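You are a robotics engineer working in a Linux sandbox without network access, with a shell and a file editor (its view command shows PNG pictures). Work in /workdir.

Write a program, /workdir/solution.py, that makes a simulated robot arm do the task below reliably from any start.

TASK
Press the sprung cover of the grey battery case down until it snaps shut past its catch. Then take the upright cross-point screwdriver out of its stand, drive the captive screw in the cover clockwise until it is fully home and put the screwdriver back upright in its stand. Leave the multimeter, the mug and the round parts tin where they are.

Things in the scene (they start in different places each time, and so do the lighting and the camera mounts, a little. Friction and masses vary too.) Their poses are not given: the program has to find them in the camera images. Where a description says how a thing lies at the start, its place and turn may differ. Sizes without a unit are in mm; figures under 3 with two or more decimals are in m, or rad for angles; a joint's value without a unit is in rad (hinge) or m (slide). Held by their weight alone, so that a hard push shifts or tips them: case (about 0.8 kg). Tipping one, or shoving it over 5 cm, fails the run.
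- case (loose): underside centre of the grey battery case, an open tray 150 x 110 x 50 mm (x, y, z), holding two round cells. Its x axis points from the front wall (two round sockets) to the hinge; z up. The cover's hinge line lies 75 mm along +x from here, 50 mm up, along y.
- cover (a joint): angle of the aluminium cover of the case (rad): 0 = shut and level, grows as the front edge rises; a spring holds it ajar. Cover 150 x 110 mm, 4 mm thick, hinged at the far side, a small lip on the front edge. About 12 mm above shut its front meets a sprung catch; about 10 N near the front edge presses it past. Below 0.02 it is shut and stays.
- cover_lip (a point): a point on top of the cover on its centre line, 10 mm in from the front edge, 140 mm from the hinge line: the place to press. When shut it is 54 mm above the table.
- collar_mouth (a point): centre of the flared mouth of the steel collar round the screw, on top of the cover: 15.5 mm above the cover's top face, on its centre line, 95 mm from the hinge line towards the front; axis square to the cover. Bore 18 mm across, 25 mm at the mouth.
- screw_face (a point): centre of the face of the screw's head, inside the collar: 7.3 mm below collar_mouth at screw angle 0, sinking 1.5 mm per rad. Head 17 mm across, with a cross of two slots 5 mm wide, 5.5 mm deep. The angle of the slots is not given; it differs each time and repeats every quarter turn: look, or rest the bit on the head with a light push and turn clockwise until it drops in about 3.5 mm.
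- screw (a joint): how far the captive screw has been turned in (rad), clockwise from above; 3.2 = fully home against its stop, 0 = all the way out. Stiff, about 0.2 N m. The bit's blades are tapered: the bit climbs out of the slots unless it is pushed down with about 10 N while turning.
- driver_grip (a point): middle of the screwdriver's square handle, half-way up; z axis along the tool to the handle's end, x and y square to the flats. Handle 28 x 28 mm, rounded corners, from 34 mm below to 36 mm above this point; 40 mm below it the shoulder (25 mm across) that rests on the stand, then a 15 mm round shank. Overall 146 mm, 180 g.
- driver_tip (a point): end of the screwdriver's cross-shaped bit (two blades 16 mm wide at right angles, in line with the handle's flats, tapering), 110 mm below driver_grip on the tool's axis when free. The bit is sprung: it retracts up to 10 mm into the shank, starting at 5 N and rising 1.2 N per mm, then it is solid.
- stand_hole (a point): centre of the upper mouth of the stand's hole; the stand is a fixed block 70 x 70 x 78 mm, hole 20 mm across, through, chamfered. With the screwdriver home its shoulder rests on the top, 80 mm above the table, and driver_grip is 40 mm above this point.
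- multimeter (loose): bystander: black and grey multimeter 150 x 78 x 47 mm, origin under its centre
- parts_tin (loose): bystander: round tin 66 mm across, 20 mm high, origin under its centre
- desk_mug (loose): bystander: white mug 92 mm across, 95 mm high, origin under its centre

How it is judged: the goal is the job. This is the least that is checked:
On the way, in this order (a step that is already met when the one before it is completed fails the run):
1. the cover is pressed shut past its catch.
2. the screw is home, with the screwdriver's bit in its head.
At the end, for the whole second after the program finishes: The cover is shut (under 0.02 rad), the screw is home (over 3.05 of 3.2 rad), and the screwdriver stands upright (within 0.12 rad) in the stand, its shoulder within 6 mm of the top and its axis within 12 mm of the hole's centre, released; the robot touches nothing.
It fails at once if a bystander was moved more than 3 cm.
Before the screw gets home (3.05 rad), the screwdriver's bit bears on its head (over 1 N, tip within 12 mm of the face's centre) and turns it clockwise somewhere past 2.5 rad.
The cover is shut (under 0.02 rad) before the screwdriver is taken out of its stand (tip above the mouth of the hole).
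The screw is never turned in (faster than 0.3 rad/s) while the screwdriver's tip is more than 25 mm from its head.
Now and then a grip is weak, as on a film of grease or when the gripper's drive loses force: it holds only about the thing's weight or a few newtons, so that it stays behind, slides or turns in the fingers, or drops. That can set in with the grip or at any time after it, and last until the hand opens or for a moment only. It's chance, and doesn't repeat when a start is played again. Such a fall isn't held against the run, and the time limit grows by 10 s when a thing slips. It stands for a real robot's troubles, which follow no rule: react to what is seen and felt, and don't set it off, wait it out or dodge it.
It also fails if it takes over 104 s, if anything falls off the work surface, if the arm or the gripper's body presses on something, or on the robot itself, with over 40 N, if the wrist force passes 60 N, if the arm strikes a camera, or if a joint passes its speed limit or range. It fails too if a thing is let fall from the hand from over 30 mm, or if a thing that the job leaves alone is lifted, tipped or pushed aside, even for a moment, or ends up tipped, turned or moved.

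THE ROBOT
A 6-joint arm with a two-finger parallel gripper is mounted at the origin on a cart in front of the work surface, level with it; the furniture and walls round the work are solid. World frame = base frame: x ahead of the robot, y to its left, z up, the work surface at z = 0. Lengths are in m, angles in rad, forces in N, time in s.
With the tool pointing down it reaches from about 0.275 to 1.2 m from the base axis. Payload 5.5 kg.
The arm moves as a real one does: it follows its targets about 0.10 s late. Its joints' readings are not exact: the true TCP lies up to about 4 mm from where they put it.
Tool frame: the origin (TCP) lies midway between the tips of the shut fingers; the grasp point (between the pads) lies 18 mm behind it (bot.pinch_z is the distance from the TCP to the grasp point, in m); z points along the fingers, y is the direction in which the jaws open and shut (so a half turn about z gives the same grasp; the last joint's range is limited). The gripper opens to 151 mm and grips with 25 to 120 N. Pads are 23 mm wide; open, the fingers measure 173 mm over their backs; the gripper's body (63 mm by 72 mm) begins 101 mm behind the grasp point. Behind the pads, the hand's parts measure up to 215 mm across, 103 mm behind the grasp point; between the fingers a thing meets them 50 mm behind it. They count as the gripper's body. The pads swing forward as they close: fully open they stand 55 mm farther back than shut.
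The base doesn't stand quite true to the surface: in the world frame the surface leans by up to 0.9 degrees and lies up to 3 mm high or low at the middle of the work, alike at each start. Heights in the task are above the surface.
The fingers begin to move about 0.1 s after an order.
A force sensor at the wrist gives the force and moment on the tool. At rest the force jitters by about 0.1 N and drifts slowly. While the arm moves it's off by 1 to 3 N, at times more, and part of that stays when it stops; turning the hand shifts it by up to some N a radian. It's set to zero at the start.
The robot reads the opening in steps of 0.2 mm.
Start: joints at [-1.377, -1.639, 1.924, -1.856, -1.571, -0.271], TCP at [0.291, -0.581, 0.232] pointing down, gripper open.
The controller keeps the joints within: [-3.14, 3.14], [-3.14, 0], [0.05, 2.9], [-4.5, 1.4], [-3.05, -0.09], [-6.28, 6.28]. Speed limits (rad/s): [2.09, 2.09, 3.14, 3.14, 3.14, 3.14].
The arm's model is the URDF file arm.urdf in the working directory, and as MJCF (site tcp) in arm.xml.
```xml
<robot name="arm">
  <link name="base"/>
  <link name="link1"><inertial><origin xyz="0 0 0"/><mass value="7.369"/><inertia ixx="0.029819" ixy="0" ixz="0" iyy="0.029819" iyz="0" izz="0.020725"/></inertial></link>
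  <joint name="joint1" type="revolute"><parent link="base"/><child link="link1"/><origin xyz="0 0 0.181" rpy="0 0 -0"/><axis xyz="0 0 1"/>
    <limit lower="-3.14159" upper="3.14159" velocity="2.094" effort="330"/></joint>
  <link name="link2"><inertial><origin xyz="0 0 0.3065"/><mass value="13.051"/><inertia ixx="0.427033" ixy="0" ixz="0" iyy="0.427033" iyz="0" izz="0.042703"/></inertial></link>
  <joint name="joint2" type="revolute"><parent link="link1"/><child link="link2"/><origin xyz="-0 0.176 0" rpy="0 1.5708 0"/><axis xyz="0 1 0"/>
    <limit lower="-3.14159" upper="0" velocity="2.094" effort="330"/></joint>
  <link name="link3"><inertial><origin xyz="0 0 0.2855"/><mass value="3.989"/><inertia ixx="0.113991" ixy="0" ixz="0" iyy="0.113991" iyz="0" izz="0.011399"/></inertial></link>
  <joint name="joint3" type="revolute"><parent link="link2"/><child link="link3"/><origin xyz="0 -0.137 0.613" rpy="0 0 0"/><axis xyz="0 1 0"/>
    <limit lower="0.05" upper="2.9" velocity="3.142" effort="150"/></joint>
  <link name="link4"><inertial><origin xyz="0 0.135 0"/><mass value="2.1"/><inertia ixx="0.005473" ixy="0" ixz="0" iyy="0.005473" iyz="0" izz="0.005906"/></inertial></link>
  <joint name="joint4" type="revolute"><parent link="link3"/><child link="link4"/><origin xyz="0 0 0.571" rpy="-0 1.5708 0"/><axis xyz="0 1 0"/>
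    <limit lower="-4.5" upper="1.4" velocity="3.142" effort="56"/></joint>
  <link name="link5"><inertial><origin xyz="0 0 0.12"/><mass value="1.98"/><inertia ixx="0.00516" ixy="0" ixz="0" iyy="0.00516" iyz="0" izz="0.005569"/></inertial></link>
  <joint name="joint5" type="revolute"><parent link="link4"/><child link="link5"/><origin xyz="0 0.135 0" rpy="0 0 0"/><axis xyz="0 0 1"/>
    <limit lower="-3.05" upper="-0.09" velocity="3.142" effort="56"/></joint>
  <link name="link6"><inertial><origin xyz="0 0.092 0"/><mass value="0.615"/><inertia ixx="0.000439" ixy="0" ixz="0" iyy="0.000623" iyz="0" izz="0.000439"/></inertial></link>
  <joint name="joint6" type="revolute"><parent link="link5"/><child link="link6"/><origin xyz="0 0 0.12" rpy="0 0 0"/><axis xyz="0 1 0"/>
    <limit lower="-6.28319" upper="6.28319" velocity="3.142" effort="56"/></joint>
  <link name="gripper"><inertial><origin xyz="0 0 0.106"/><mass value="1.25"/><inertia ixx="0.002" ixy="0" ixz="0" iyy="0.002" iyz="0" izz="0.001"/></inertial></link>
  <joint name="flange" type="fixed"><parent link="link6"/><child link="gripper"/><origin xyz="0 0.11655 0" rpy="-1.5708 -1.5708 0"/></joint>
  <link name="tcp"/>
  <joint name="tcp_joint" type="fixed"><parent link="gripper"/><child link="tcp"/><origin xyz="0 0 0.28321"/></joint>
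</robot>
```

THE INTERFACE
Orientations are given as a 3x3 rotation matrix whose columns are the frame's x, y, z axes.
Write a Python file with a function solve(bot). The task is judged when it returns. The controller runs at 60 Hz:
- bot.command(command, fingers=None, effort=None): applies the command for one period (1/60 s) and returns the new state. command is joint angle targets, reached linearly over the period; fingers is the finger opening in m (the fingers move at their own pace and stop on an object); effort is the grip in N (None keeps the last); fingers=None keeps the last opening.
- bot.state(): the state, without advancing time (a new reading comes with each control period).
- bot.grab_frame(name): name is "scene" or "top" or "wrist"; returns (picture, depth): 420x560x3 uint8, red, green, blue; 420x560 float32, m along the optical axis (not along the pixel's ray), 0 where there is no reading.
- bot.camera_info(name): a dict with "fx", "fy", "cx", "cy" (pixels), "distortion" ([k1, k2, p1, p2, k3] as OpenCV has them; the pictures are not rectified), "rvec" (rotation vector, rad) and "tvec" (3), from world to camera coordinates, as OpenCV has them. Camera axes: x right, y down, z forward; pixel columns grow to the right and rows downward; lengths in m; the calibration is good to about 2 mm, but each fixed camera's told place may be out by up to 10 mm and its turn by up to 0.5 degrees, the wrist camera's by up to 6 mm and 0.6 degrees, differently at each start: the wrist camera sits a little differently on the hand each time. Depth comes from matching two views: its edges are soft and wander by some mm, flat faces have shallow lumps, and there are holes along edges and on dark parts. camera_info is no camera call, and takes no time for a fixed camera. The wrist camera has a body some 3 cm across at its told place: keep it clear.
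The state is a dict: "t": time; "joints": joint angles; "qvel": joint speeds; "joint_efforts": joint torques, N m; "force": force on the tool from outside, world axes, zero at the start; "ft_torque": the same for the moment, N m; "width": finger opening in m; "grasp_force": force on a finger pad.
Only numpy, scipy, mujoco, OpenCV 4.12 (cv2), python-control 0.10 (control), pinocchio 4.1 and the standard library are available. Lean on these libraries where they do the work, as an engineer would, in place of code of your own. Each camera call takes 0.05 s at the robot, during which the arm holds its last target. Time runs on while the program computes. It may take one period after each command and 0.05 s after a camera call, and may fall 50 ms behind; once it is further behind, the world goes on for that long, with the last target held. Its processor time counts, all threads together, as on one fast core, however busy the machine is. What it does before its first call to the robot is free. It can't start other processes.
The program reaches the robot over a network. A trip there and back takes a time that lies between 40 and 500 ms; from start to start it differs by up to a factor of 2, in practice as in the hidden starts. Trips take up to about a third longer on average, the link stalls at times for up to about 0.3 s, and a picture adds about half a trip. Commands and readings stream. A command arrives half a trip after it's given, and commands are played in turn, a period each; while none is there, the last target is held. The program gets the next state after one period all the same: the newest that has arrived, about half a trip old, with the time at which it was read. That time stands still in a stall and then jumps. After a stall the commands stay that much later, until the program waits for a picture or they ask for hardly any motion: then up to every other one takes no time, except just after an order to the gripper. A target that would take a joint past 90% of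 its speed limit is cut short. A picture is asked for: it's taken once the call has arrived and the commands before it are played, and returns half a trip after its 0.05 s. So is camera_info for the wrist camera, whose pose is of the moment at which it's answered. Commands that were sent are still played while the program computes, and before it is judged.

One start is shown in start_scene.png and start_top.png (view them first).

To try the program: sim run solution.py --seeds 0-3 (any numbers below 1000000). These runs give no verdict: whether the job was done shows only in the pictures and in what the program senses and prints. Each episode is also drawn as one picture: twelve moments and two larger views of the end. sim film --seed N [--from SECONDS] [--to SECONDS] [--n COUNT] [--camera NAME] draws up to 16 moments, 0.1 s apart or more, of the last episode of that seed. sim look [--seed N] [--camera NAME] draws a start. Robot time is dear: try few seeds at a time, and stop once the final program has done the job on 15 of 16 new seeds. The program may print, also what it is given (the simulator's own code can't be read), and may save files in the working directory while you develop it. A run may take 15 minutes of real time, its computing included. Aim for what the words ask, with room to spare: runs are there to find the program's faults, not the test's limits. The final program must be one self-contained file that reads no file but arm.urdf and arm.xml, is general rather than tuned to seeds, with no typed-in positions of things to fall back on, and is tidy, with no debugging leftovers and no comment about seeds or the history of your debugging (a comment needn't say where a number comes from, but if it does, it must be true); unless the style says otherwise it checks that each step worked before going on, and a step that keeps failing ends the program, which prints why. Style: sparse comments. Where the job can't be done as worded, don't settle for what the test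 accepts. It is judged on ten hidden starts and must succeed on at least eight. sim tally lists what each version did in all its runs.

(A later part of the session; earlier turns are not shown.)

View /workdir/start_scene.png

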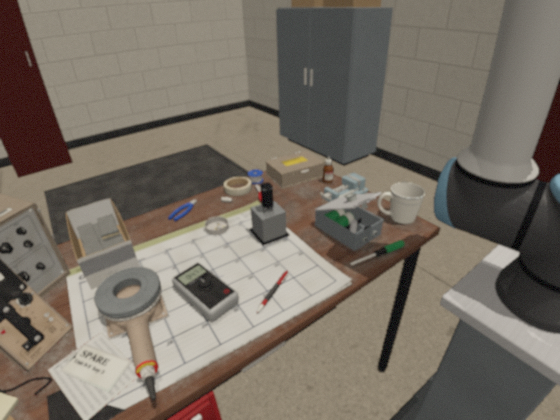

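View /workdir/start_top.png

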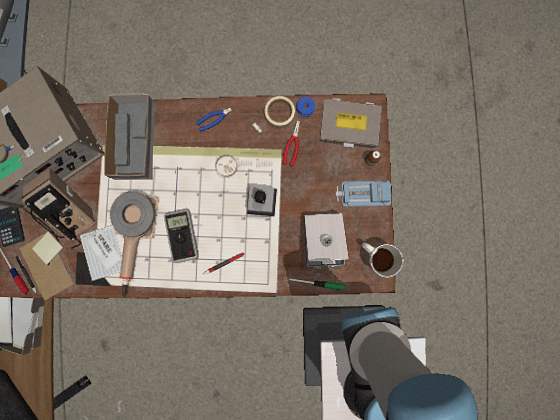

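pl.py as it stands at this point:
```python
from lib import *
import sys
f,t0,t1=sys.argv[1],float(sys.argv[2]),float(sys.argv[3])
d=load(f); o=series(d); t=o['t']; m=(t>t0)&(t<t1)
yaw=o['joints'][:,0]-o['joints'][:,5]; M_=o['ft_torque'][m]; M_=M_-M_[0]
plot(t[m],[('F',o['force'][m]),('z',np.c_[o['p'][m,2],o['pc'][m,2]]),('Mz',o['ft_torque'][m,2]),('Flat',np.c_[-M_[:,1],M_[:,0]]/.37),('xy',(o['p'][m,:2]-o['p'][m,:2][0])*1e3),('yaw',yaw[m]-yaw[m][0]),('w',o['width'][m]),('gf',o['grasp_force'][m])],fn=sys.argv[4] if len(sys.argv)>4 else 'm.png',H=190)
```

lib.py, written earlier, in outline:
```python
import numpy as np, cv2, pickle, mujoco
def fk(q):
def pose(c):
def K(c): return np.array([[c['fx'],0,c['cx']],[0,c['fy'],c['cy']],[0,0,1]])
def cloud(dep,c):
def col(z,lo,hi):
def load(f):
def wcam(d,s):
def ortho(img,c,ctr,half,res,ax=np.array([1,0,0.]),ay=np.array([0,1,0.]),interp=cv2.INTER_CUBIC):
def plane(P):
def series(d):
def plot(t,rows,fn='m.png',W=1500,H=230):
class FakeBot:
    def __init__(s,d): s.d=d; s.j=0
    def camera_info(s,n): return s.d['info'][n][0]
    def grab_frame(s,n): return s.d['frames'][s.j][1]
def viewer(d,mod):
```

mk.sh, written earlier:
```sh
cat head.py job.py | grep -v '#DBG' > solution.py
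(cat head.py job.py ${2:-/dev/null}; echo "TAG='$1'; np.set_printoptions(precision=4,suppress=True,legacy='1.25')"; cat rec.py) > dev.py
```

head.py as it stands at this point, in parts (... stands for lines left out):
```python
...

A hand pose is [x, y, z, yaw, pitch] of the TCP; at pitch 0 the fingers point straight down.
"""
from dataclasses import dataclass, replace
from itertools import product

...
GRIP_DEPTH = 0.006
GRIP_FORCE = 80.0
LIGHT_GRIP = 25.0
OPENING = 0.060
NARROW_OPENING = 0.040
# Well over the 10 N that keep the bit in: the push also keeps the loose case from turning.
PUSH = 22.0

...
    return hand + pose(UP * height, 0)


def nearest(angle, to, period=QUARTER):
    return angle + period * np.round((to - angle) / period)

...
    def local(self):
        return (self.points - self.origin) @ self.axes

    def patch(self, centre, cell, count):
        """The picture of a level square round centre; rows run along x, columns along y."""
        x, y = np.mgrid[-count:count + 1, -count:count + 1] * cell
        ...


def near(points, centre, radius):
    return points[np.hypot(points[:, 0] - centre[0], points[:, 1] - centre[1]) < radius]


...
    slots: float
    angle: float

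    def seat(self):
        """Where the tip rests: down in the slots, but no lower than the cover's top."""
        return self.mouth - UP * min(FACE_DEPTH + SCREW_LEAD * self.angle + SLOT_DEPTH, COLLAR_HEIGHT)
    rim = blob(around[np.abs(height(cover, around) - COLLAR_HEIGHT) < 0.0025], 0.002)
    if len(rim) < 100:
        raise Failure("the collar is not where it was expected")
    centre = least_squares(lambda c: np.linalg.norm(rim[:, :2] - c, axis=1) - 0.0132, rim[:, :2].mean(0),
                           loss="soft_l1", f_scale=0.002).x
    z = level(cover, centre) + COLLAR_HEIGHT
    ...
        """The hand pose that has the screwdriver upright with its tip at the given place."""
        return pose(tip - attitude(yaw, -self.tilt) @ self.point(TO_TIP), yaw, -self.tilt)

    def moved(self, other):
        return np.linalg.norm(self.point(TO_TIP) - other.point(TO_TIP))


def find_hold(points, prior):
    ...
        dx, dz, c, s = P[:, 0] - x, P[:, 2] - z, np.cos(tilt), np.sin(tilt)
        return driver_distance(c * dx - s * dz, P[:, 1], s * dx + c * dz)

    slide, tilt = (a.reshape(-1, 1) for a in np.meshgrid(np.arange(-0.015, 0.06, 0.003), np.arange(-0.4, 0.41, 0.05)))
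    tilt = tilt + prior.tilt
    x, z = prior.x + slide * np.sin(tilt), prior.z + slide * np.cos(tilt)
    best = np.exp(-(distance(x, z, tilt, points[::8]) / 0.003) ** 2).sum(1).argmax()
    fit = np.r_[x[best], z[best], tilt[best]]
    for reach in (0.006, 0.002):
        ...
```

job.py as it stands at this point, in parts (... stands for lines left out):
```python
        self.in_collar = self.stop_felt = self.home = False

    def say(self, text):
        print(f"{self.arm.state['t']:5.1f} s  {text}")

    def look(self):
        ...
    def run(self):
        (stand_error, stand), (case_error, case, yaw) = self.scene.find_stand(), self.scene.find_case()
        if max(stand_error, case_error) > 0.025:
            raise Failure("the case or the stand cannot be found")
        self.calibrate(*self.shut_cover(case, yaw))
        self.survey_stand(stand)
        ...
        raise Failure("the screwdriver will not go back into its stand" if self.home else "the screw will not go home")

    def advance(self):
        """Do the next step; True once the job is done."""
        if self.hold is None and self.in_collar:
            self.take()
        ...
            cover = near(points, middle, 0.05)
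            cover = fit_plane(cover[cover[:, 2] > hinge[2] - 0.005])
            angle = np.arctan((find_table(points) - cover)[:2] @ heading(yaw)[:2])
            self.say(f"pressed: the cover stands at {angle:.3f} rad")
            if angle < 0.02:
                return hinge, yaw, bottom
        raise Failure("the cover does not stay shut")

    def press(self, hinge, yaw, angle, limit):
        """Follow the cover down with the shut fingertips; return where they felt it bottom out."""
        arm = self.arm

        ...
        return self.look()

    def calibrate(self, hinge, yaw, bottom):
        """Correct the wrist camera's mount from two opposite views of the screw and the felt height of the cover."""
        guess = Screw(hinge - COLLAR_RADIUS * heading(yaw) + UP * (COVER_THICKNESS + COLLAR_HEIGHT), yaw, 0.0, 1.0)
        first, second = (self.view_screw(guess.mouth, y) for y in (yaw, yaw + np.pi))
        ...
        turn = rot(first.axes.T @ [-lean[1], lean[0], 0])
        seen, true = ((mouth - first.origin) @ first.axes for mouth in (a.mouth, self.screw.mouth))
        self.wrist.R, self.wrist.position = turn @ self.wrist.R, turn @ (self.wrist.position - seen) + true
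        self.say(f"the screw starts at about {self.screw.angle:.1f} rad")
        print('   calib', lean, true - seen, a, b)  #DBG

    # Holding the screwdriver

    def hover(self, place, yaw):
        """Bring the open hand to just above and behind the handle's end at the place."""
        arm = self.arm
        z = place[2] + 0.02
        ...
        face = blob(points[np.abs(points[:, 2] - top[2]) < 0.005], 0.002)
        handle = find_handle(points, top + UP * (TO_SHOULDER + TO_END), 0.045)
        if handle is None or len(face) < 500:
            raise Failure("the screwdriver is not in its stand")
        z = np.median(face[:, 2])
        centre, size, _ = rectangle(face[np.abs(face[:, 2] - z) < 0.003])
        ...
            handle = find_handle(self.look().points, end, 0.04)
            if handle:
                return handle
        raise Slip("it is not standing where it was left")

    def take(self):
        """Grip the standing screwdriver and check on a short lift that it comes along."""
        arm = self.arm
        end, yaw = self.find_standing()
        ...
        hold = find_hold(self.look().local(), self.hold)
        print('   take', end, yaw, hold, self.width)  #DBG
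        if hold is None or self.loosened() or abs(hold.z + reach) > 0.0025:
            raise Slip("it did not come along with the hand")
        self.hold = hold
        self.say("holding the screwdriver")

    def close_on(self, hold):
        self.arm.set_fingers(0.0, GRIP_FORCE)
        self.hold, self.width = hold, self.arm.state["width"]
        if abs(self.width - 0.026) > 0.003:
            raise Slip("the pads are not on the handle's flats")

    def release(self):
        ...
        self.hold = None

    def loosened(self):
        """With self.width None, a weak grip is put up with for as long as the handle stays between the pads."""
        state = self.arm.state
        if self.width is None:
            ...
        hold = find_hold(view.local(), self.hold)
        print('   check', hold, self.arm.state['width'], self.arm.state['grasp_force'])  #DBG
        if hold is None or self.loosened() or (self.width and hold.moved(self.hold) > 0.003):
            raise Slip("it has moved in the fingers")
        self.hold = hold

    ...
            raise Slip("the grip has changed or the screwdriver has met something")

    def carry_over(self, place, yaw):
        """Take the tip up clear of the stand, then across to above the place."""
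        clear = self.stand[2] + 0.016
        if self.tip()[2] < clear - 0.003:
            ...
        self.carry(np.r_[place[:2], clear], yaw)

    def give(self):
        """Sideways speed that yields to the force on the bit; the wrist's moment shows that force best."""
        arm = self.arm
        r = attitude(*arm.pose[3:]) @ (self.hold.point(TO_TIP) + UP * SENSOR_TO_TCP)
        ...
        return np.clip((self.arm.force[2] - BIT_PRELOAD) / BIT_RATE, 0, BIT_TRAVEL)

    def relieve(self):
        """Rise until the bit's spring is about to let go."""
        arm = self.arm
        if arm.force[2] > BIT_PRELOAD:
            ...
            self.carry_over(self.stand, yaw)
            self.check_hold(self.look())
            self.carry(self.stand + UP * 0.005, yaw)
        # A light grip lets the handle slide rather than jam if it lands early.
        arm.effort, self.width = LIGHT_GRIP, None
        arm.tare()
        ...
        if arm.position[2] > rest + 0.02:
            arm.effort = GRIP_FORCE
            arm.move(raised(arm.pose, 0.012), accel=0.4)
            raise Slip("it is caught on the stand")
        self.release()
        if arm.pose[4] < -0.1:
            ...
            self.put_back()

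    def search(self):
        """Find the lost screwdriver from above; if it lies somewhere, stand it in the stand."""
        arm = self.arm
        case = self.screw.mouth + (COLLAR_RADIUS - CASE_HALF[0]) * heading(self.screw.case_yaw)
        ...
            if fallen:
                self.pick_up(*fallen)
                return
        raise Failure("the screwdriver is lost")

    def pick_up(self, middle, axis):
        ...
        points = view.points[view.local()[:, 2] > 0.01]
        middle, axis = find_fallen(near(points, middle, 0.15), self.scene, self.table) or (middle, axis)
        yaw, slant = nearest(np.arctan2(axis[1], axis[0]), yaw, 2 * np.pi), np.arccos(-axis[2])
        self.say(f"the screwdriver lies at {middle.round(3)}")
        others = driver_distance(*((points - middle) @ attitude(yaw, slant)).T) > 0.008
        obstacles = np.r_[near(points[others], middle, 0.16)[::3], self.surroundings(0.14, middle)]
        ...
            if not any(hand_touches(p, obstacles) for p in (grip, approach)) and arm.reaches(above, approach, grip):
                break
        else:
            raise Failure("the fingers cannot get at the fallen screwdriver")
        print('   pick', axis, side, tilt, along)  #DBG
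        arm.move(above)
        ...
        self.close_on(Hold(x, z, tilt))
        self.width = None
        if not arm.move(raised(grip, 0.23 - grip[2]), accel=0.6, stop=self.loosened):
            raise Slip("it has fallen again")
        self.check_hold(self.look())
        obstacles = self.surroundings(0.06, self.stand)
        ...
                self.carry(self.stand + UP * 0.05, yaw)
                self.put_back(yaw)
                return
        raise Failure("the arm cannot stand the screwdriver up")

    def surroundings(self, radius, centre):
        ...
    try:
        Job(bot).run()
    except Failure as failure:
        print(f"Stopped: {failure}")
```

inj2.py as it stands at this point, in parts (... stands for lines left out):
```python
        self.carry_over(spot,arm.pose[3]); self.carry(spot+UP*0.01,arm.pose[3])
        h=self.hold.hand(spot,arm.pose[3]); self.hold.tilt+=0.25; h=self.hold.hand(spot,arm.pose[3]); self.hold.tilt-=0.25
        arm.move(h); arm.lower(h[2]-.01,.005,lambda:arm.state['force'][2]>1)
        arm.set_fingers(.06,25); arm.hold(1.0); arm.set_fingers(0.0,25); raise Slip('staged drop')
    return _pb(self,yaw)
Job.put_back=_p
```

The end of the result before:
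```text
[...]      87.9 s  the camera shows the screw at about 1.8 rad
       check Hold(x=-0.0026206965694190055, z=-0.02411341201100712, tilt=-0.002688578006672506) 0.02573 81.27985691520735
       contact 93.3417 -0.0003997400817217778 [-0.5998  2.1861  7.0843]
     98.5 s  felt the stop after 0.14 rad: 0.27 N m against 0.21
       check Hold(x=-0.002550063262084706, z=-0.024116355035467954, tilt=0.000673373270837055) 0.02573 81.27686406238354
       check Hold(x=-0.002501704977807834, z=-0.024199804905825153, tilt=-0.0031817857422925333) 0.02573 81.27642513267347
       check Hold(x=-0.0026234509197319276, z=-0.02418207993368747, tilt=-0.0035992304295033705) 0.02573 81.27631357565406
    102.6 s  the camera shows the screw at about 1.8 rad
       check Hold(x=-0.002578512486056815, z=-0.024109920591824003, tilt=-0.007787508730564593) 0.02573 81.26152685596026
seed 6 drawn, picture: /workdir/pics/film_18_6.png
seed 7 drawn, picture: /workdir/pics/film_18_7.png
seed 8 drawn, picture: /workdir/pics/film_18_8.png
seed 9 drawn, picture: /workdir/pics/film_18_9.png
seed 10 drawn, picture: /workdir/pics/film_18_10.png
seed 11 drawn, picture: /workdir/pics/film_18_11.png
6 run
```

View /workdir/pics/part_1_5.png

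```bash
cd /workdir; grep -h -e '^seed.*ran' -e '^seed.*stopped' -e 'depth angle' -e ' screw Screw' $(ls -td /tmp/bash_jobs.*/*/stdout) 2>/dev/null | head -5; python3 pl.py data/d_31118.pkl 25 31 m.png;  python3 -c "
from lib import load,viewer,fk
import head,glob
from head import *
np.set_printoptions(precision=4,suppress=True)
for f in sorted(glob.glob('data/d_*.pkl')):
  d=load(f);V=viewer(d,head); out=[]
  p,R=fk(d['frames'][3][2]['joints']); g=Screw(p-UP*.035+R[:,0]*.04,np.arctan2(R[1,0],R[0,0]),0,1.)
  for j,fr in enumerate(d['frames']):
    p,R=fk(fr[2]['joints'])
    if j>2 and 0.02<np.linalg.norm((p-g.mouth)[:2])<0.05:
      try: s=find_screw(V(j),g)
      except Failure as e: print(e); continue
      out.append('(%.0f: %.2f tw %.2f cy %.2f)'%(fr[2]['t'],s.angle,(s.case_yaw-s.slots)%QUARTER,s.case_yaw))
  print(f,*out)
"
```

View /workdir/m.png

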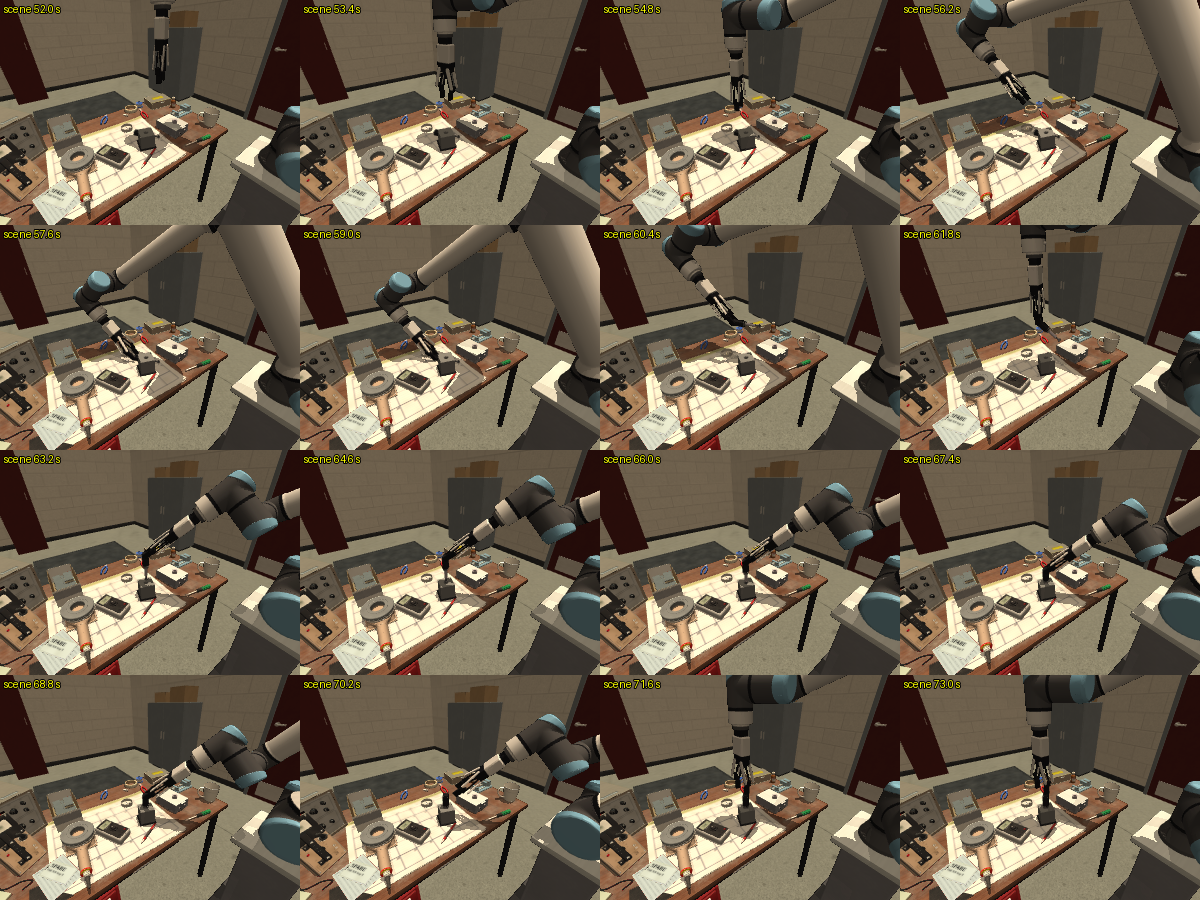

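```text
data/d_27231.pkl (14: 1.63 tw 0.53 cy -0.09) (17: 1.64 tw 0.53 cy -0.10) (26: 2.07 tw 0.54 cy -0.09) (45: 3.09 tw 0.56 cy -0.13)
data/d_27870.pkl (13: 1.92 tw 1.49 cy 0.16) (16: 1.49 tw 1.49 cy 0.17) (26: 2.25 tw 1.49 cy 0.17) (45: 3.51 tw 0.04 cy 0.07)
data/d_29373.pkl (13: 1.66 tw 0.30 cy -0.19) (16: 1.52 tw 0.27 cy -0.22) (26: 1.86 tw 0.33 cy -0.19) (46: 3.86 tw 0.56 cy -0.24)
data/d_29946.pkl (14: 1.46 tw 1.26 cy -0.35) (17: 1.41 tw 1.25 cy -0.36) (27: 1.51 tw 1.25 cy -0.36) (47: 3.09 tw 0.00 cy -0.35)
data/d_31118.pkl (13: 1.34 tw 0.63 cy -0.07) (17: 1.65 tw 0.62 cy -0.08) (27: 1.50 tw 0.70 cy -0.07) (35: 1.87 tw 0.66 cy -0.07) (54: 2.99 tw 0.82 cy -0.13)
```

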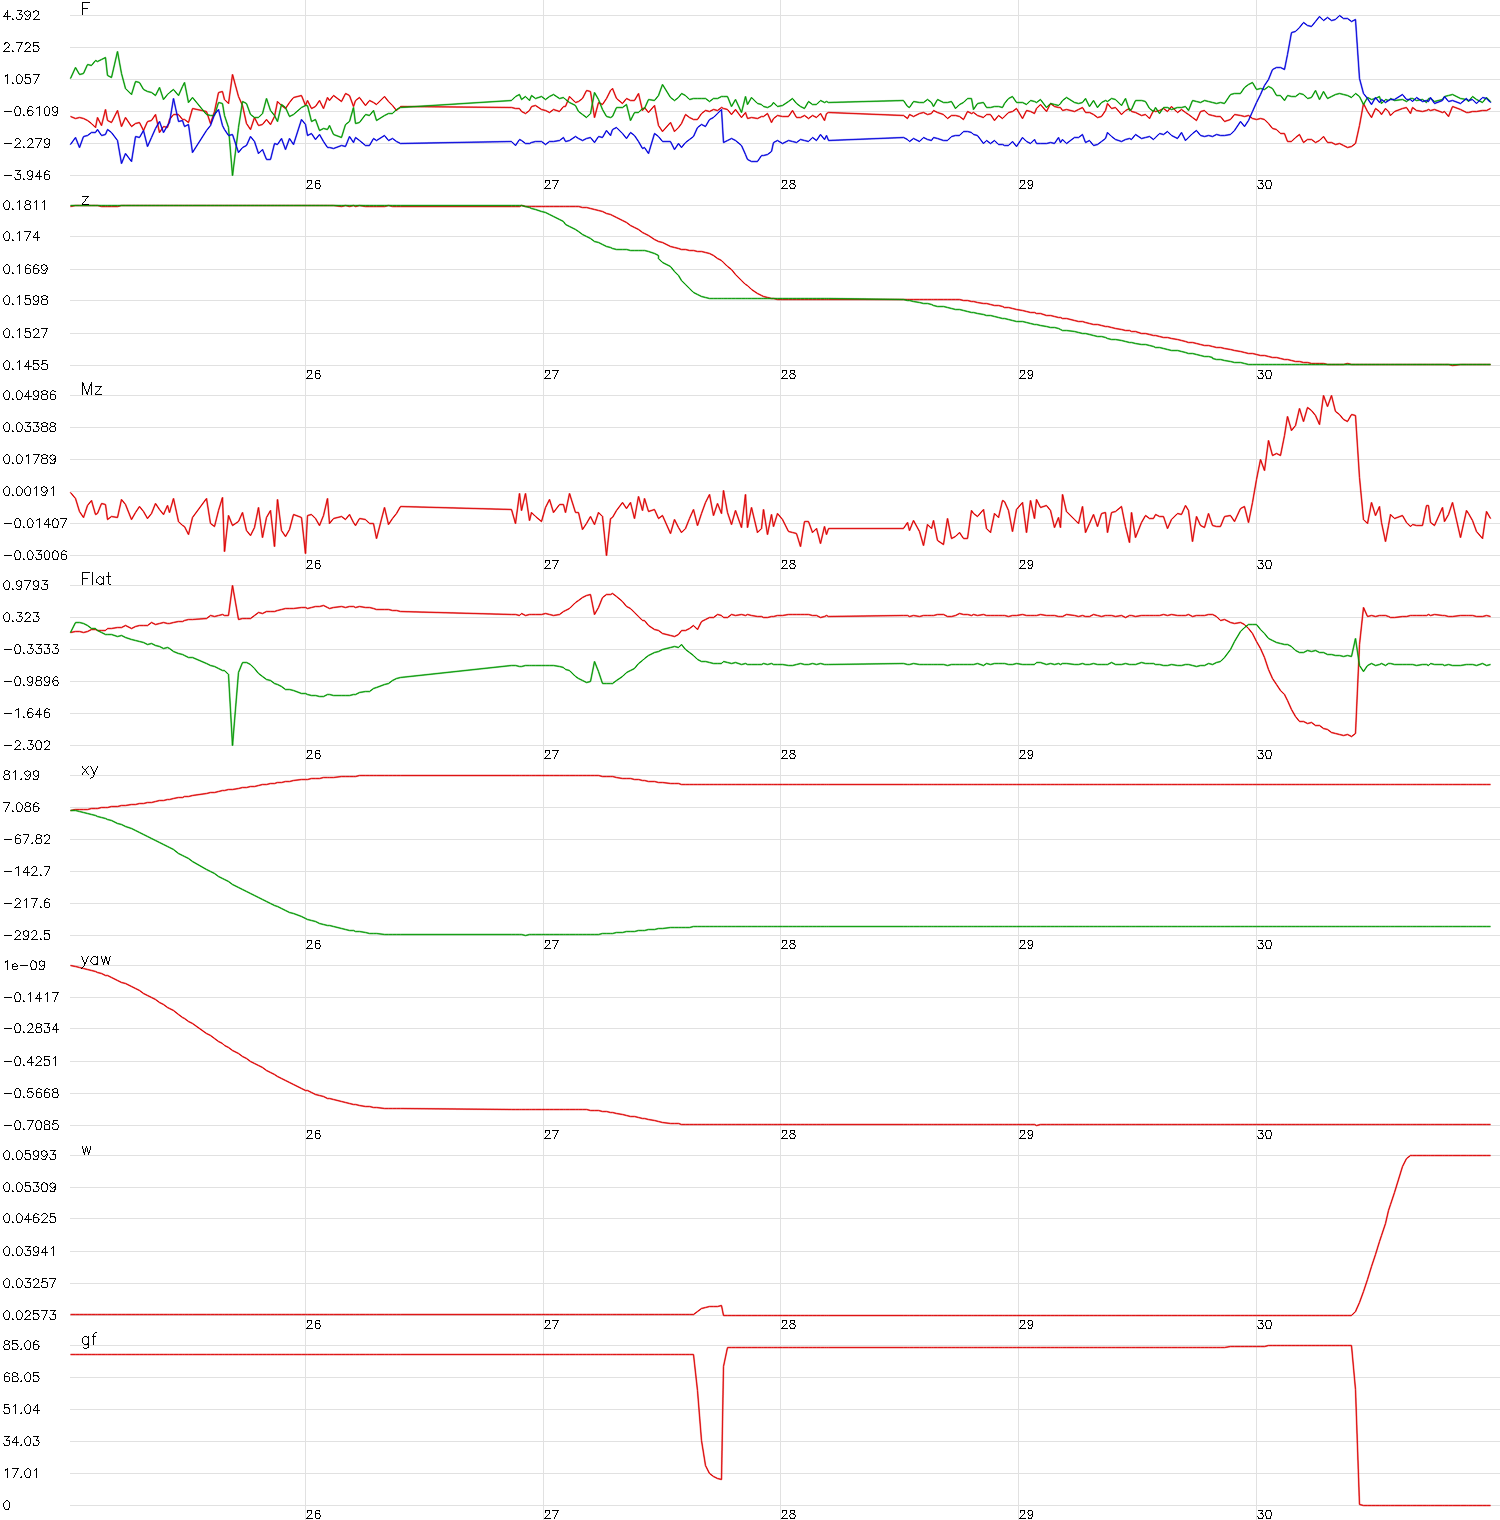

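```bash
cd /workdir; python3 - <<'E'
s=open('head.py').read()
a=s.index("    slide, tilt = (a.reshape"); b=s.index("    best = np.exp(")
s=s[:a]+'''    # It can slide along its axis and swing about the pads.
    slide, tilt = (a.reshape(-1, 1) for a in np.meshgrid(np.arange(-0.015, 0.06, 0.003), np.arange(-0.9, 0.91, 0.06)))
    to_pads = np.array([-prior.x, -0.015 - prior.z]) @ [np.sin(prior.tilt), np.cos(prior.tilt)]
    pivot, tilt = prior.point(to_pads), tilt + prior.tilt
    x, z = pivot[0] + (slide - to_pads) * np.sin(tilt), pivot[2] + (slide - to_pads) * np.cos(tilt)
'''+s[b:]
s=s.replace("points[::8]) / 0.003)","points[::12]) / 0.003)")
s=s.replace("from dataclasses","from collections import Counter\nfrom dataclasses")
s=s.replace('''    def seat(self):''','''    def case(self):
        return self.mouth + (COLLAR_RADIUS - CASE_HALF[0]) * heading(self.case_yaw) - UP * COLLAR_HEIGHT

    def seat(self):''')
s=s.replace('''def nearest(''','''def apart(a, b):
    return np.hypot(a[..., 0] - b[0], a[..., 1] - b[1])


def nearest(''')
s=s.replace("np.hypot(points[:, 0] - centre[0], points[:, 1] - centre[1]) < radius","apart(points, centre) < radius")
s=s.replace("np.linalg.norm(rim[:, :2] - c, axis=1) - 0.0132","apart(rim, c) - 0.0132")
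open('head.py','w').write(s)
E
cat > job.py <<'E'


class Job:
    def __init__(self, bot):
        self.bot, self.arm = bot, Arm(bot)
        self.overview = View(Camera(bot, "top")).points
        self.scene = HeightMap(self.overview)
        self.wrist = Camera(bot, "wrist")
        origin, axes = self.arm.fk(self.arm.q)
        self.wrist.R, self.wrist.position = axes.T @ self.wrist.R, axes.T @ (self.wrist.position - origin)
        self.table = self.stand = self.screw = self.slot_phase = None
        self.hold = self.width = None
        self.perch = None  # where the tip rests when the screwdriver stands outside its stand
        self.stalled_from = None  # the screw's angle before a drive whose end is still to be checked
        self.stop_felt = self.home = False
        self.torques, self.tries = [], Counter()

    def say(self, text):
        print(f"{self.arm.state['t']:5.1f} s  {text}")

    def attempt(self, what, limit):
        self.tries[what] += 1
        if self.tries[what] > limit:
            raise Failure(f"{limit} tries to {what} were not enough")

    def look(self):
        self.arm.hold(0.2)
        view = View(self.wrist, *self.arm.fk(self.arm.q))
        self.arm.state = self.bot.state()
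        return view

    def run(self):
        (stand_error, stand), (case_error, case, yaw) = self.scene.find_stand(), self.scene.find_case()
        if max(stand_error, case_error) > 0.025:
            raise Failure("the case or the stand cannot be found")
        self.calibrate(*self.shut_cover(case, yaw))
        self.survey_stand(stand)
        slipped = False
        while True:
            try:
                if slipped:
                    self.recover()
                    slipped = False
                elif self.advance():
                    return
            except Slip as slip:
                self.say(f"trouble with the screwdriver: {slip}")
                slipped = True

    def advance(self):
        """Do the next step; True once the job is done."""
        if self.hold is None and self.perch is not None:
            self.take()
        elif self.stalled_from is not None:
            self.confirm_home()
        elif self.hold is None:
            if self.home and self.is_back():
                return True
            self.take()
        elif self.home:
            self.put_back()
        else:
            self.drive_screw()
        return False

    # The cover

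    def shut_cover(self, case, yaw):
        arm = self.arm
        arm.fingers, arm.effort = 0.0, GRIP_FORCE
        arm.move(pose(np.r_[case, 0.23] - 0.05 * heading(yaw), yaw))
        points = self.look().points
        hinge, yaw, angle = find_cover(points, find_table(near(points, case, 0.25)), case, yaw)
        middle = hinge - CASE_HALF[0] * heading(yaw)
        for limit in (18, 24, 30):
            bottom = self.press(hinge, yaw, angle, limit)
            points = near(self.look().ahead(0.005), middle, 0.25)
            cover = near(points, middle, 0.05)
            cover = fit_plane(cover[cover[:, 2] > hinge[2] - 0.005])
            angle = np.arctan((find_table(points) - cover)[:2] @ heading(yaw)[:2])
            self.say(f"pressed: the cover stands at {angle:.3f} rad")
            if angle < 0.02:
                return hinge, yaw, bottom
        raise Failure("the cover does not stay shut")

    def press(self, hinge, yaw, angle, limit):
        """Follow the cover down with the shut fingertips; return where they felt it bottom out."""
        arm = self.arm

        def lip(a):
            rise = PRESS_RADIUS * np.sin(a) + COVER_THICKNESS + 0.012 * np.tan(a)
            return pose(hinge - PRESS_RADIUS * np.cos(a) * heading(yaw) + UP * rise, yaw)

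        above_catch = 0.15
        angle = max(angle, above_catch)
        arm.move(raised(lip(angle), 0.008))
        arm.tare()
        for s in np.linspace(0, 1, 90):
            if arm.force[2] > 15:
                break
            arm.step(raised(lip(angle + ease(s) * (above_catch - angle)), 0.008 * (1 - ease(min(1, 3 * s)))))
        floor = lip(0)[2] - 0.010
        # The force rises on the catch, falls past it and rises again on the rim of the case.
        arm.lower(floor, 0.007, lambda: arm.force[2] > 5.5)
        arm.lower(floor, 0.005, lambda: not 2.5 < arm.force[2] < limit)
        arm.lower(floor, 0.003, lambda: arm.force[2] > 5)
        bottom = arm.position
        arm.move(raised(arm.pose, 0.05))
        return bottom

    def view_screw(self, mouth, yaw):
        self.arm.move(pose(mouth + UP * 0.035 - 0.04 * heading(yaw), yaw))
        return self.look()

    def measure_screw(self, view, guess):
        try:
            return find_screw(view, guess)
        except Failure:
            return find_screw(self.look(), guess)

    def calibrate(self, hinge, yaw, bottom):
        """Correct the wrist camera's mount from two opposite views of the screw and the felt height of the cover."""
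        guess = Screw(hinge - COLLAR_RADIUS * heading(yaw) + UP * (COVER_THICKNESS + COLLAR_HEIGHT), yaw, 0.0, 1.0)
        screws, tables = [], []
        for side in (np.pi, 0):
            view = self.view_screw(guess.mouth, yaw + np.pi - side)
            screws.append(self.measure_screw(view, guess))
            tables.append(find_table(near(view.points, guess.mouth, 0.25)))
        a, b = screws
        self.table = np.mean(tables, axis=0)
        rise = np.clip(height(self.table, bottom) - CASE_HEIGHT, -0.008, 0.008)
        self.table[2] += rise
        self.screw = replace(b, mouth=(a.mouth + b.mouth) / 2 + UP * rise, angle=max(0.0, (a.angle + b.angle) / 2))
        self.slot_phase = self.screw.angle + b.slots - b.case_yaw
        lean = (tables[1] - tables[0]) / 2
        turn = rot(view.axes.T @ [-lean[1], lean[0], 0])
        seen, true = ((mouth - view.origin) @ view.axes for mouth in (b.mouth, self.screw.mouth))
        self.wrist.R, self.wrist.position = turn @ self.wrist.R, turn @ (self.wrist.position - seen) + true
        self.say(f"the screw starts at about {self.screw.angle:.1f} rad")
        print('   calib', lean, true - seen, a, b)  #DBG

    # Holding the screwdriver

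    def hover(self, place, yaw):
        """Bring the open hand to just above and behind the handle's end at the place."""
        arm = self.arm
        z = place[2] + 0.02
        if arm.pose[2] < z - 0.005:
            arm.move(raised(arm.pose, z - arm.pose[2]))
        arm.fingers = OPENING
        arm.move(pose(np.r_[place[:2], z] - 0.02 * heading(yaw), yaw))

    def survey_stand(self, guess):
        top = np.r_[guess, level(self.table, guess) + STAND_HEIGHT]
        end = top + UP * (TO_SHOULDER + TO_END)
        self.hover(end, nearest(self.screw.slots, 2.4))
        for _ in range(3):
            points = near(self.look().points, top, 0.08)
            face = blob(points[np.abs(points[:, 2] - top[2]) < 0.005], 0.002)
            handle = find_handle(points, end, 0.045)
            if handle and len(face) > 500:
                break
        else:
            raise Failure("the screwdriver is not in its stand")
        z = np.median(face[:, 2])
        centre, size, _ = rectangle(face[np.abs(face[:, 2] - z) < 0.003])
        self.stand = np.r_[centre if np.abs(size - 0.07).max() < 0.006 else handle[0][:2], z]
        self.scene.shift(self.stand[:2] - guess)
        self.hover(handle[0], nearest(handle[1], self.arm.pose[3]))
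        print('   stand', self.stand, size, handle)  #DBG

    def resting_tip(self):
        return self.stand - UP * (TO_TIP - TO_SHOULDER) if self.perch is None else self.perch

    def find_standing(self):
        end = self.resting_tip() + UP * (TO_TIP + TO_END)
        if apart(self.arm.pose, end) > 0.04 or abs(self.arm.pose[4]) > 0.1:
            self.hover(end, np.clip(self.arm.pose[3], -1, 3))
        for _ in range(2):
            handle = find_handle(self.look().points, end, 0.04)
            if handle:
                return handle
        raise Slip("it is not standing where it was left")

    def take(self):
        """Grip the standing screwdriver and check on a short lift that it comes along."""
        self.attempt("grip the screwdriver", 7)
        arm = self.arm
        end, yaw = self.find_standing()
        reach = self.bot.pinch_z + GRIP_DEPTH
        grip = pose(end - UP * (TO_END + reach), nearest(yaw, arm.pose[3]))
        arm.move(pose(np.r_[grip[:2], arm.pose[2]], grip[3]))
        arm.move(grip)
        self.close_on(Hold(0.0, -reach, 0.0))
        arm.move(raised(grip, 0.015 if self.perch is None else 0.007), accel=0.4)
        hold = find_hold(self.look().local(), self.hold)
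        print('   take', end, yaw, hold, self.width)  #DBG
        if hold is None or self.loosened() or abs(hold.z + reach) > 0.003:
            raise Slip("it did not come along with the hand")
        self.hold = hold
        self.say("holding the screwdriver")

    def close_on(self, hold):
        self.arm.set_fingers(0.0, GRIP_FORCE)
        self.hold, self.width = hold, self.arm.state["width"]
        if not 0.021 < self.width < 0.029:
            raise Slip("the pads are not on the handle's flats")

    def release(self):
        self.arm.set_fingers(OPENING, LIGHT_GRIP)
        self.hold = None

    def loosened(self):
        """With self.width None, a weak grip is put up with for as long as the handle stays between the pads."""
        state = self.arm.state
        if self.width is None:
            return state["width"] < 0.018
        return abs(state["width"] - self.width) > 0.0015 or state["grasp_force"] < 0.4 * GRIP_FORCE

    def check_hold(self, view):
        hold = find_hold(view.local(), self.hold)
        print('   check', hold and np.r_[hold.x, hold.z, hold.tilt], self.arm.state['width'], round(self.arm.state['grasp_force']))  #DBG
        if hold is None or self.loosened() or (self.width and hold.shifted_from(self.hold)):
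            raise Slip("it has moved in the fingers")
        self.hold = hold

    def tip(self):
        return self.arm.pose[:3] + attitude(*self.arm.pose[3:]) @ self.hold.point(TO_TIP)

    def carry(self, tip, yaw):
        def stop():
            return self.loosened() or np.linalg.norm(self.arm.state["force"]) > 12

        if not self.arm.move(self.hold.hand(tip, yaw), accel=0.6, stop=stop):
            raise Slip("the grip has changed or it has met something")

    def carry_over(self, place, yaw):
        """Take the tip up clear of the stand, then across to above the place."""
        clear = self.stand[2] + 0.016
        if self.tip()[2] < clear - 0.003:
            self.carry(np.r_[self.tip()[:2], clear], self.arm.pose[3])
            self.check_hold(self.look())
            if self.tip()[2] < clear - 0.008:
                raise Slip("it slides down as it is lifted")
        self.perch = None
        self.carry(np.r_[place[:2], clear], yaw)

    def give(self):
        """Sideways speed that yields to the force on the bit; the wrist's moment shows that force best."""
        arm = self.arm
        r = attitude(*arm.pose[3:]) @ (self.hold.point(TO_TIP) + UP * SENSOR_TO_TCP)
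        force = np.array([arm.torque[1] + r[0] * arm.force[2], r[1] * arm.force[2] - arm.torque[0], 0]) / r[2]
        size = np.linalg.norm(force)
        return force / max(size, 1e-9) * np.clip(0.0004 * (size - 0.5), 0, 0.002)

    # The screw

    def inspect_screw(self, yaw):
        """The slots give the screw's angle up to quarter turns, which are counted from the hand's turning."""
        if self.hold is None:
            self.hover(np.r_[self.screw.mouth[:2], self.stand[2] + TO_SHOULDER + TO_END], yaw)
            view = self.view_screw(self.screw.mouth, yaw)
        else:
            self.carry_over(self.screw.mouth - 0.03 * heading(yaw), yaw)
            view = self.look()
            self.check_hold(view)
        seen = self.measure_screw(view, self.screw)
        expected = min(self.screw.angle + seen.case_yaw - self.screw.case_yaw, SCREW_HOME + 0.3)
        self.screw = replace(seen, angle=nearest(self.slot_phase + seen.case_yaw - seen.slots, expected))
        print('   screw', self.screw, seen.angle, expected)  #DBG

    def drive_screw(self):
        self.attempt("drive the screw home", 5)
        arm = self.arm
        self.inspect_screw(nearest(self.screw.slots, np.clip(arm.pose[3], 0.8, 3.0)))
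        yaw, angle = nearest(self.screw.slots, arm.pose[3]), self.screw.angle
        self.carry(np.r_[self.screw.mouth[:2], self.tip()[2] - 0.01], yaw)
        self.carry(self.screw.mouth + UP * 0.003, yaw)
        arm.tare()
        self.perch = self.screw.seat()
        seat = self.hold.hand(self.perch, yaw)[2]
        touched = arm.lower(seat - 0.006, 0.008, lambda: arm.force[2] > 7, self.give)
        print('   contact', arm.state['t'], arm.position[2] + self.retraction() - seat, arm.force)  #DBG
        if touched and arm.position[2] + self.retraction() - seat > SLOT_DEPTH + 0.002:
            self.say("the bit has stopped short of the screw")
        elif touched and arm.lower(seat - BIT_TRAVEL - 0.003, 0.004, lambda: arm.force[2] > 15.5, self.give):
            self.stalled_from = angle if self.turn_screw() else None
        if self.stalled_from is None:
            self.check_hold(self.look())
        self.relieve()
        arm.move(raised(arm.pose, 0.007), accel=0.2)
        self.check_hold(self.look())

    def retraction(self):
        return np.clip((self.arm.force[2] - BIT_PRELOAD) / BIT_RATE, 0, BIT_TRAVEL)

    def relieve(self):
        """Rise until the bit's spring is about to let go."""
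        arm = self.arm
        if arm.force[2] > BIT_PRELOAD:
            arm.move(raised(arm.pose, arm.position[2] + self.retraction() + 0.001 - arm.pose[2]), accel=0.1)
            arm.settle()

    def turn_screw(self):
        """Push hard and turn clockwise; True once the torque steps up or the screw can have no turn left."""
        arm, screw = self.arm, self.screw
        tip, start, start_angle = self.tip(), arm.pose[3], screw.angle
        yaw, rate, driven, recent = start, 0.0, 0.0, []
        for _ in range(round(20 / DT)):
            push = arm.force[2]
            recent = recent[-4:] + [arm.torque[2]]
            torque = np.median(recent)
            engaged = torque > 0.1
            driven += engaged * rate * DT
            screw.angle = start_angle + max(0.0, driven - WIND_UP)
            if engaged and driven > WIND_UP:
                self.torques.append(torque)
            usual = np.median(self.torques) if len(self.torques) > 30 else 0.26
            self.stop_felt = torque > usual + 0.065
            if self.stop_felt or screw.angle > SCREW_HOME + 0.7:
                self.say(f"turned {driven:.2f} rad; the torque ends at {torque:.2f} N m against {usual:.2f}")
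                return True
            sunk = tip[2] < screw.seat()[2] - BIT_TRAVEL - 0.008
            if self.loosened() or not 12.5 < push < 40 or sunk or start - yaw - driven > 2:
                break
            solid = push > BIT_PRELOAD + BIT_RATE * BIT_TRAVEL + 0.5
            wanted = solid * (0.5 if screw.angle < SCREW_HOME - 0.7 else 0.22)
            rate += np.clip(wanted - rate, -DT, DT)
            yaw -= rate * DT
            sinking = engaged and screw.seat()[2] > screw.mouth[2] - COLLAR_HEIGHT
            sink = max(0.00012 * (PUSH - push), -0.003) + sinking * SCREW_LEAD * rate if solid else 0.0012
            tip = tip + (self.give() - UP * sink) * DT
            arm.step(self.hold.hand(tip, yaw))
        self.say(f"the bit lost its purchase after {driven:.2f} rad")
        return False

    def confirm_home(self):
        """Home is a stop felt about where it is due, or a second drive that gains nothing."""
        self.inspect_screw(self.arm.pose[3])
        angle = self.screw.angle
        self.home = (self.stop_felt and angle > 3.0) or (angle - self.stalled_from < 0.1 and angle > 2.6)
        self.stalled_from = None
        self.say(f"the slots put the screw at about {angle:.1f} rad: {'home' if self.home else 'to be driven again'}")

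    # Back to the stand

    def put_back(self, yaw=None):
        arm = self.arm
        yaw = arm.pose[3] if yaw is None else yaw
        if apart(self.tip(), self.stand) > 0.008 or self.tip()[2] > self.stand[2] - 0.005:
            self.carry_over(self.stand, yaw)
            self.check_hold(self.look())
            self.carry(self.stand + UP * 0.005, yaw)
        # A light grip lets the handle slide rather than jam if it lands early.
        arm.effort, self.width, self.perch = LIGHT_GRIP, None, None
        arm.tare()
        rest = arm.pose[2] - (self.tip() - self.resting_tip())[2]
        for above, speed in ((0.058, 0.015), (0.006, 0.03), (-0.003, 0.005)):
            if arm.lower(min(arm.pose[2], rest + above), speed, lambda: arm.force[2] > 4.5, self.give):
                break
        print('   put', arm.state['t'], arm.position[2] - rest, arm.force)  #DBG
        if arm.position[2] > rest + 0.02:
            arm.effort = GRIP_FORCE
            arm.move(raised(arm.pose, 0.012), accel=0.4)
            raise Slip("it is caught on the stand")
        self.release()
        if arm.pose[4] < -0.1:
            arm.move(arm.pose - pose(0.06 * attitude(*arm.pose[3:])[:, 2], 0))
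        arm.move(raised(arm.pose, self.stand[2] + TO_SHOULDER + TO_END + 0.02 - arm.pose[2]))

    def is_back(self):
        offset = self.find_standing()[0] - self.stand - UP * (TO_SHOULDER + TO_END)
        back = abs(offset[2]) < 0.004 and np.linalg.norm(offset) < 0.009
        self.say(f"{'done' if back else 'not seated'}: the handle's end is {(1000 * offset).round(1)} mm from its place")
        return back

    # Slips

    def recover(self):
        """Get the screwdriver standing free, where it has come to rest or in its stand, ready for a fresh grip."""
        self.attempt("recover the screwdriver", 7)
        arm = self.arm
        self.width = None
        arm.settle()
        if self.perch is not None:
            self.relieve()
        hold = self.hold and not self.loosened() and find_hold(self.look().local(), self.hold)
        print('   recover', hold, arm.state['width'], arm.state['grasp_force'], self.perch)  #DBG
        if not hold:
            self.release()
            self.search()
            return
        self.hold = hold
        self.perch = self.footing(self.tip())
        if self.perch is None:
            self.put_back()
            return
        upright = hold.hand(self.tip(), arm.pose[3])
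        arm.move(upright, accel=0.2)
        arm.lower(upright[2] - max((self.tip() - self.perch)[2], 0), 0.01, lambda: arm.state["force"][2] > 1)
        self.release()

    def footing(self, tip):
        """Where the tip would rest if it is in the collar or just about on the cover or the stand's top."""
        screw = self.screw
        if apart(tip, screw.mouth) < 0.007 and tip[2] < screw.mouth[2] + 0.001:
            return screw.seat()
        on_case = np.abs((tip - screw.case()) @ rot([0, 0, screw.case_yaw]))[:2] < CASE_HALF - 0.01
        if on_case.all() and apart(tip, screw.mouth) > 0.022 and tip[2] < screw.case()[2] + 0.004:
            return np.r_[tip[:2], screw.case()[2]]
        if 0.015 < apart(tip, self.stand) < 0.03 and tip[2] < self.stand[2] + 0.004:
            return np.r_[tip[:2], self.stand[2]]
        return None

    def search(self):
        """Find the lost screwdriver from above; if it lies somewhere, stand it in the stand."""
        arm = self.arm
        self.scene.paint(self.screw.case(), self.screw.case_yaw, CASE_HALF + 0.005, CASE_HEIGHT)
        self.scene.paint(self.screw.mouth, 0, 0.01, CASE_HEIGHT + COLLAR_HEIGHT)
        self.scene.paint(self.stand, 0, 0.03, STAND_HEIGHT)
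        lost, perches = np.r_[arm.pose[:2], 0.32], (None, self.screw.seat(), self.perch)
        arm.move(raised(arm.pose, lost[2] - arm.pose[2]))
        for yaw in np.clip(arm.pose[3], -1, 3) + np.sign(1 - arm.pose[3]) * np.array([0, 2.1, 4.2]):
            arm.move(pose(lost, yaw))
            points = self.look().ahead(0.05)
            for self.perch in perches:
                end = self.resting_tip() + UP * (TO_TIP + TO_END)
                if find_handle(points, end, 0.04):
                    self.hover(end, yaw)
                    return
            self.perch = None
            fallen = find_fallen(near(points, lost, 0.35), self.scene, self.table)
            if fallen:
                self.pick_up(*fallen)
                self.stand_up()
                return
        raise Failure("the screwdriver is lost")

    def pick_up(self, middle, axis):
        """Grip the lying handle with the hand leaning over its end, and lift it."""
        arm = self.arm
        yaw = nearest(np.arctan2(axis[1], axis[0]), np.clip(arm.pose[3], -1, 1.5), 2 * np.pi)
        arm.fingers = NARROW_OPENING
        arm.move(pose(np.r_[middle[:2], max(0.17, middle[2] + 0.1)], yaw))
        points = near(self.look().ahead(0.01), middle, 0.16)
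        middle, axis = find_fallen(points, self.scene, self.table) or (middle, axis)
        yaw, slant = nearest(np.arctan2(axis[1], axis[0]), yaw, 2 * np.pi), np.arccos(-axis[2])
        self.say(f"the screwdriver lies at {middle.round(3)}")
        others = driver_distance(*((points - middle) @ attitude(yaw, slant)).T) > 0.008
        obstacles = np.r_[points[others & (height(self.table, points) > 0.004)][::3], self.surroundings(middle, 0.14)]
        for side, along, tilt in product((0, 0.003, -0.003), (0.008, -0.008, 0.022, -0.02), (0.85, 1.05, 0.65, 1.25)):
            R = attitude(yaw, slant - tilt)
            grip = pose(middle + along * axis + R @ [0, side, 0.005], yaw, slant - tilt)
            approach = grip - pose(0.07 * R[:, 2], 0)
            above = raised(approach, max(0.0, 0.2 - approach[2]))
            if not any(hand_touches(p, obstacles) for p in (grip, approach)) and arm.reaches(above, approach, grip):
                break
        else:
            raise Failure("the fingers cannot get at the fallen screwdriver")
        print('   pick', axis, side, tilt, along)  #DBG
        arm.move(above)
        arm.move(approach)
        arm.move(grip - pose(0.008 * R[:, 2], 0))
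        arm.move(grip, accel=0.05)
        x, _, z = (middle - grip[:3]) @ R
        self.close_on(Hold(x, z, tilt))
        self.width = None
        if not arm.move(raised(grip, 0.23 - grip[2]), accel=0.6, stop=self.loosened):
            raise Slip("it has fallen again")
        self.check_hold(self.look())

    def stand_up(self):
        """Swing the picked-up screwdriver upright with the hand on a free side of the stand, and put it in."""
        arm = self.arm
        obstacles = self.surroundings(self.stand, 0.06)
        for yaw in sorted(np.arange(-3.6, 4.3, 0.3), key=lambda y: abs(y - arm.pose[3])):
            over, down = (self.hold.hand(self.stand + UP * z, yaw) for z in (0.05, TO_SHOULDER - TO_TIP))
            if not hand_touches(raised(down, -0.015), obstacles) and arm.reaches(over, down):
                self.carry(self.stand + UP * 0.05, yaw)
                self.put_back(yaw)
                return
        raise Failure("the arm cannot stand the screwdriver up")

    def surroundings(self, centre, radius):
        """What the top camera saw on the table farther than radius from centre."""
        points = near(self.overview, centre, 0.5)
        return points[(np.abs(points[:, 2] - 0.12) < 0.1) & (apart(points, centre) > radius)]


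def solve(bot):
    try:
        Job(bot).run()
    except Failure as failure:
        print(f"Stopped: {failure}")
E
python3 - <<'E'
s=open('/workdir/head.py').read()
s=s.replace('''    def moved(self, other):
        return np.linalg.norm(self.point(TO_TIP) - other.point(TO_TIP))
''','''    def shifted_from(self, other):
        return np.hypot(self.x - other.x, self.z - other.z) > 0.0025 or abs(self.tilt - other.tilt) > 0.04
''')
s=s.replace('''    def patch(self''','''    def ahead(self, distance):
        """The points beyond the fingertips."""
        return self.points[self.local()[:, 2] > distance]

    def patch(self''')
s=s.replace("OPENING = 0.060\n","OPENING = 0.060\n",1).replace("# Well over","WIND_UP = 0.25  # hand turn taken up by play, give and lag before the screw follows\n# Well over")
open('/workdir/head.py','w').write(s)
s=open('/workdir/job.py').read()
s=s.replace('''        for side in (np.pi, 0):
            view = self.view_screw(guess.mouth, yaw + np.pi - side)''','''        for side in (0, np.pi):
            view = self.view_screw(guess.mouth, yaw + side)''')
open('/workdir/job.py','w').write(s)
E
cat > inj3.py <<'E'

_n=[0]
_co=Job.carry_over
def _c(self,place,yaw):
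    if not _n[0] and apart(place,self.stand)>0.1:
        _n[0]=1; arm=self.arm
        _co(self,self.stand,arm.pose[3])
        spot=(self.stand+self.screw.mouth)/2+np.array([0.0,0.01,0]); spot[2]=level(self.table,spot)+0.003
        _co(self,spot,yaw); self.carry(spot+UP*0.01,yaw)
        t=0.2 if self.stand[0]>0.5 else -0.2
        self.hold.tilt+=t; h=self.hold.hand(spot,yaw); self.hold.tilt-=t
        arm.move(h); arm.lower(h[2]-.01,.005,lambda:arm.state['force'][2]>1)
        arm.set_fingers(.06,25); arm.hold(1.0); arm.set_fingers(0.0,25); raise Slip('staged drop')
    return _co(self,place,yaw)
Job.carry_over=_c
_rel=Job.release
def _r(self):
    if self.home and self.hold is not None and self.perch is None:
        arm=self.arm; F=[]
        arm.lower(arm.pose[2]-0.006,0.004,lambda:F.append(arm.force[2]) or arm.force[2]>38); print('   light grip',np.round(F[::10],1))
    _rel(self)
Job.release=_r
E
sh mk.sh e inj3.py; sim run dev.py --seeds 11-12 | grep -v -e calib | cut -c1-200
```

```text
seed 11: ran (94.25 s, 1.16 s of it while the program computed)
  peaks (forces smoothed over 0.04 s; joint_speed as a share of its limit): {'wrist_N': 32.63, 'joint_speed': 0.64}
  printed:
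     11.6 s  pressed: the cover stands at 0.008 rad
     15.8 s  the screw starts at about 0.9 rad
       stand [0.4742 0.4236 0.0804] [0.0699 0.0687] (array([0.4735, 0.4252, 0.1562]), 1.310856491226895)
       take [0.4743 0.4256 0.1561] 1.347155376884675 Hold(x=-0.002003580601951103, z=-0.024226266126995, tilt=0.01169367867770896) 0.025896
     22.2 s  holding the screwdriver
       check [-0.0022 -0.0241 -0.0063] 0.025896 80
     29.7 s  trouble with the screwdriver: staged drop
       recover False 0.0 0.0 None
     33.9 s  the screwdriver lies at [0.557 0.279 0.017]
       pick [-0.834   0.5517 -0.0114] 0 1.05 0.008
       check [-0.0064 -0.0078  1.0475] 0.02407 81
       check [-0.0067 -0.008   1.0501] 0.02407 81
       put 47.8083 0.0003003481186287793 [-1.2171 -0.1832  4.6644]
       take [0.4744 0.4251 0.1562] 1.0674939679172823 Hold(x=-0.0008037815198153102, z=-0.023940520324468938, tilt=0.0008478582091814664) 0.025896
     53.5 s  holding the screwdriver
       check [-0.0011 -0.024  -0.0047] 0.025896 80
       check [-0.0011 -0.024  -0.0049] 0.025896 80
       screw Screw(mouth=array([0.4542, 0.1646, 0.0725]), case_yaw=0.07272894864400326, slots=0.4537856055185257, angle=0.9144507168393043) 0.7235232734916774 0.9144507168393043
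       contact 60.95 0.0009559538993571814 [-2.8087 -0.149   7.0186]
     72.0 s  turned 2.65 rad; the torque ends at 0.27 N m against 0.21
       check [-0.001  -0.0239 -0.0009] 0.025896 80
       check [-0.001  -0.024  -0.0049] 0.025896 80
       check [-0.0011 -0.024  -0.0037] 0.025896 80
       screw Screw(mouth=array([0.4501, 0.1622, 0.0726]), case_yaw=0.007200960802762683, slots=0.6283185307179586, angle=3.815982457388424) 0.5417152647549615 3.2474782845536234
     76.0 s  the slots put the screw at about 3.8 rad: home
       check [-0.0011 -0.0239 -0.0081] 0.025896 80
       put 83.5583 0.0003722545769205138 [-1.0204 -0.4638  4.6926]
       light grip [ 4.7 14.1 21.3 29.3 31.6 33.1 33.1 33.2 32.9 33.2 33.  33.  32.8 32.8
     32.8 33.1 33.  32.9 32.9 32.9 33.1 32.9 33.  32.9 32.8 33.  33.1 33.
     33.  32.9 33.1 33.1 32.8 33.  33.1 33.3 33.1 33.  33.1 33.1 33.  32.9
     33.4 33.1 33.1]
     92.7 s  done: the handle's end is [ 2.7 -0.3 -0.4] mm from its place
    saved data/e_29346.pkl
seed 12: ran (39.53 s, 0.73 s of it while the program computed)
  peaks (forces smoothed over 0.04 s; joint_speed as a share of its limit): {'wrist_N': 15.7, 'joint_speed': 0.64}
  printed:
     13.2 s  pressed: the cover stands at 0.002 rad
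     17.6 s  the screw starts at about 1.0 rad
       stand [0.5458 0.4578 0.0799] [0.0687 0.0681] (array([0.545 , 0.4593, 0.1549]), 1.3012727065700813)
       take [0.5454 0.459  0.155 ] 1.2614561845864702 Hold(x=-0.0017657406954199296, z=-0.023433356092878437, tilt=-0.0002612486280391633) 0.025896
     23.8 s  holding the screwdriver
       check [-0.0017 -0.0235 -0.0053] 0.025896 80
     31.6 s  trouble with the screwdriver: staged drop
       recover False 0.0 0.0 None
     37.9 s  the screwdriver lies at [0.455 0.416 0.016]
    Stopped: the fingers cannot get at the fallen screwdriver
    saved data/e_28231.pkl
seed 11 drawn, picture: /workdir/pics/film_20_11.png
seed 12 drawn, picture: /workdir/pics/film_20_12.png
2 run
```

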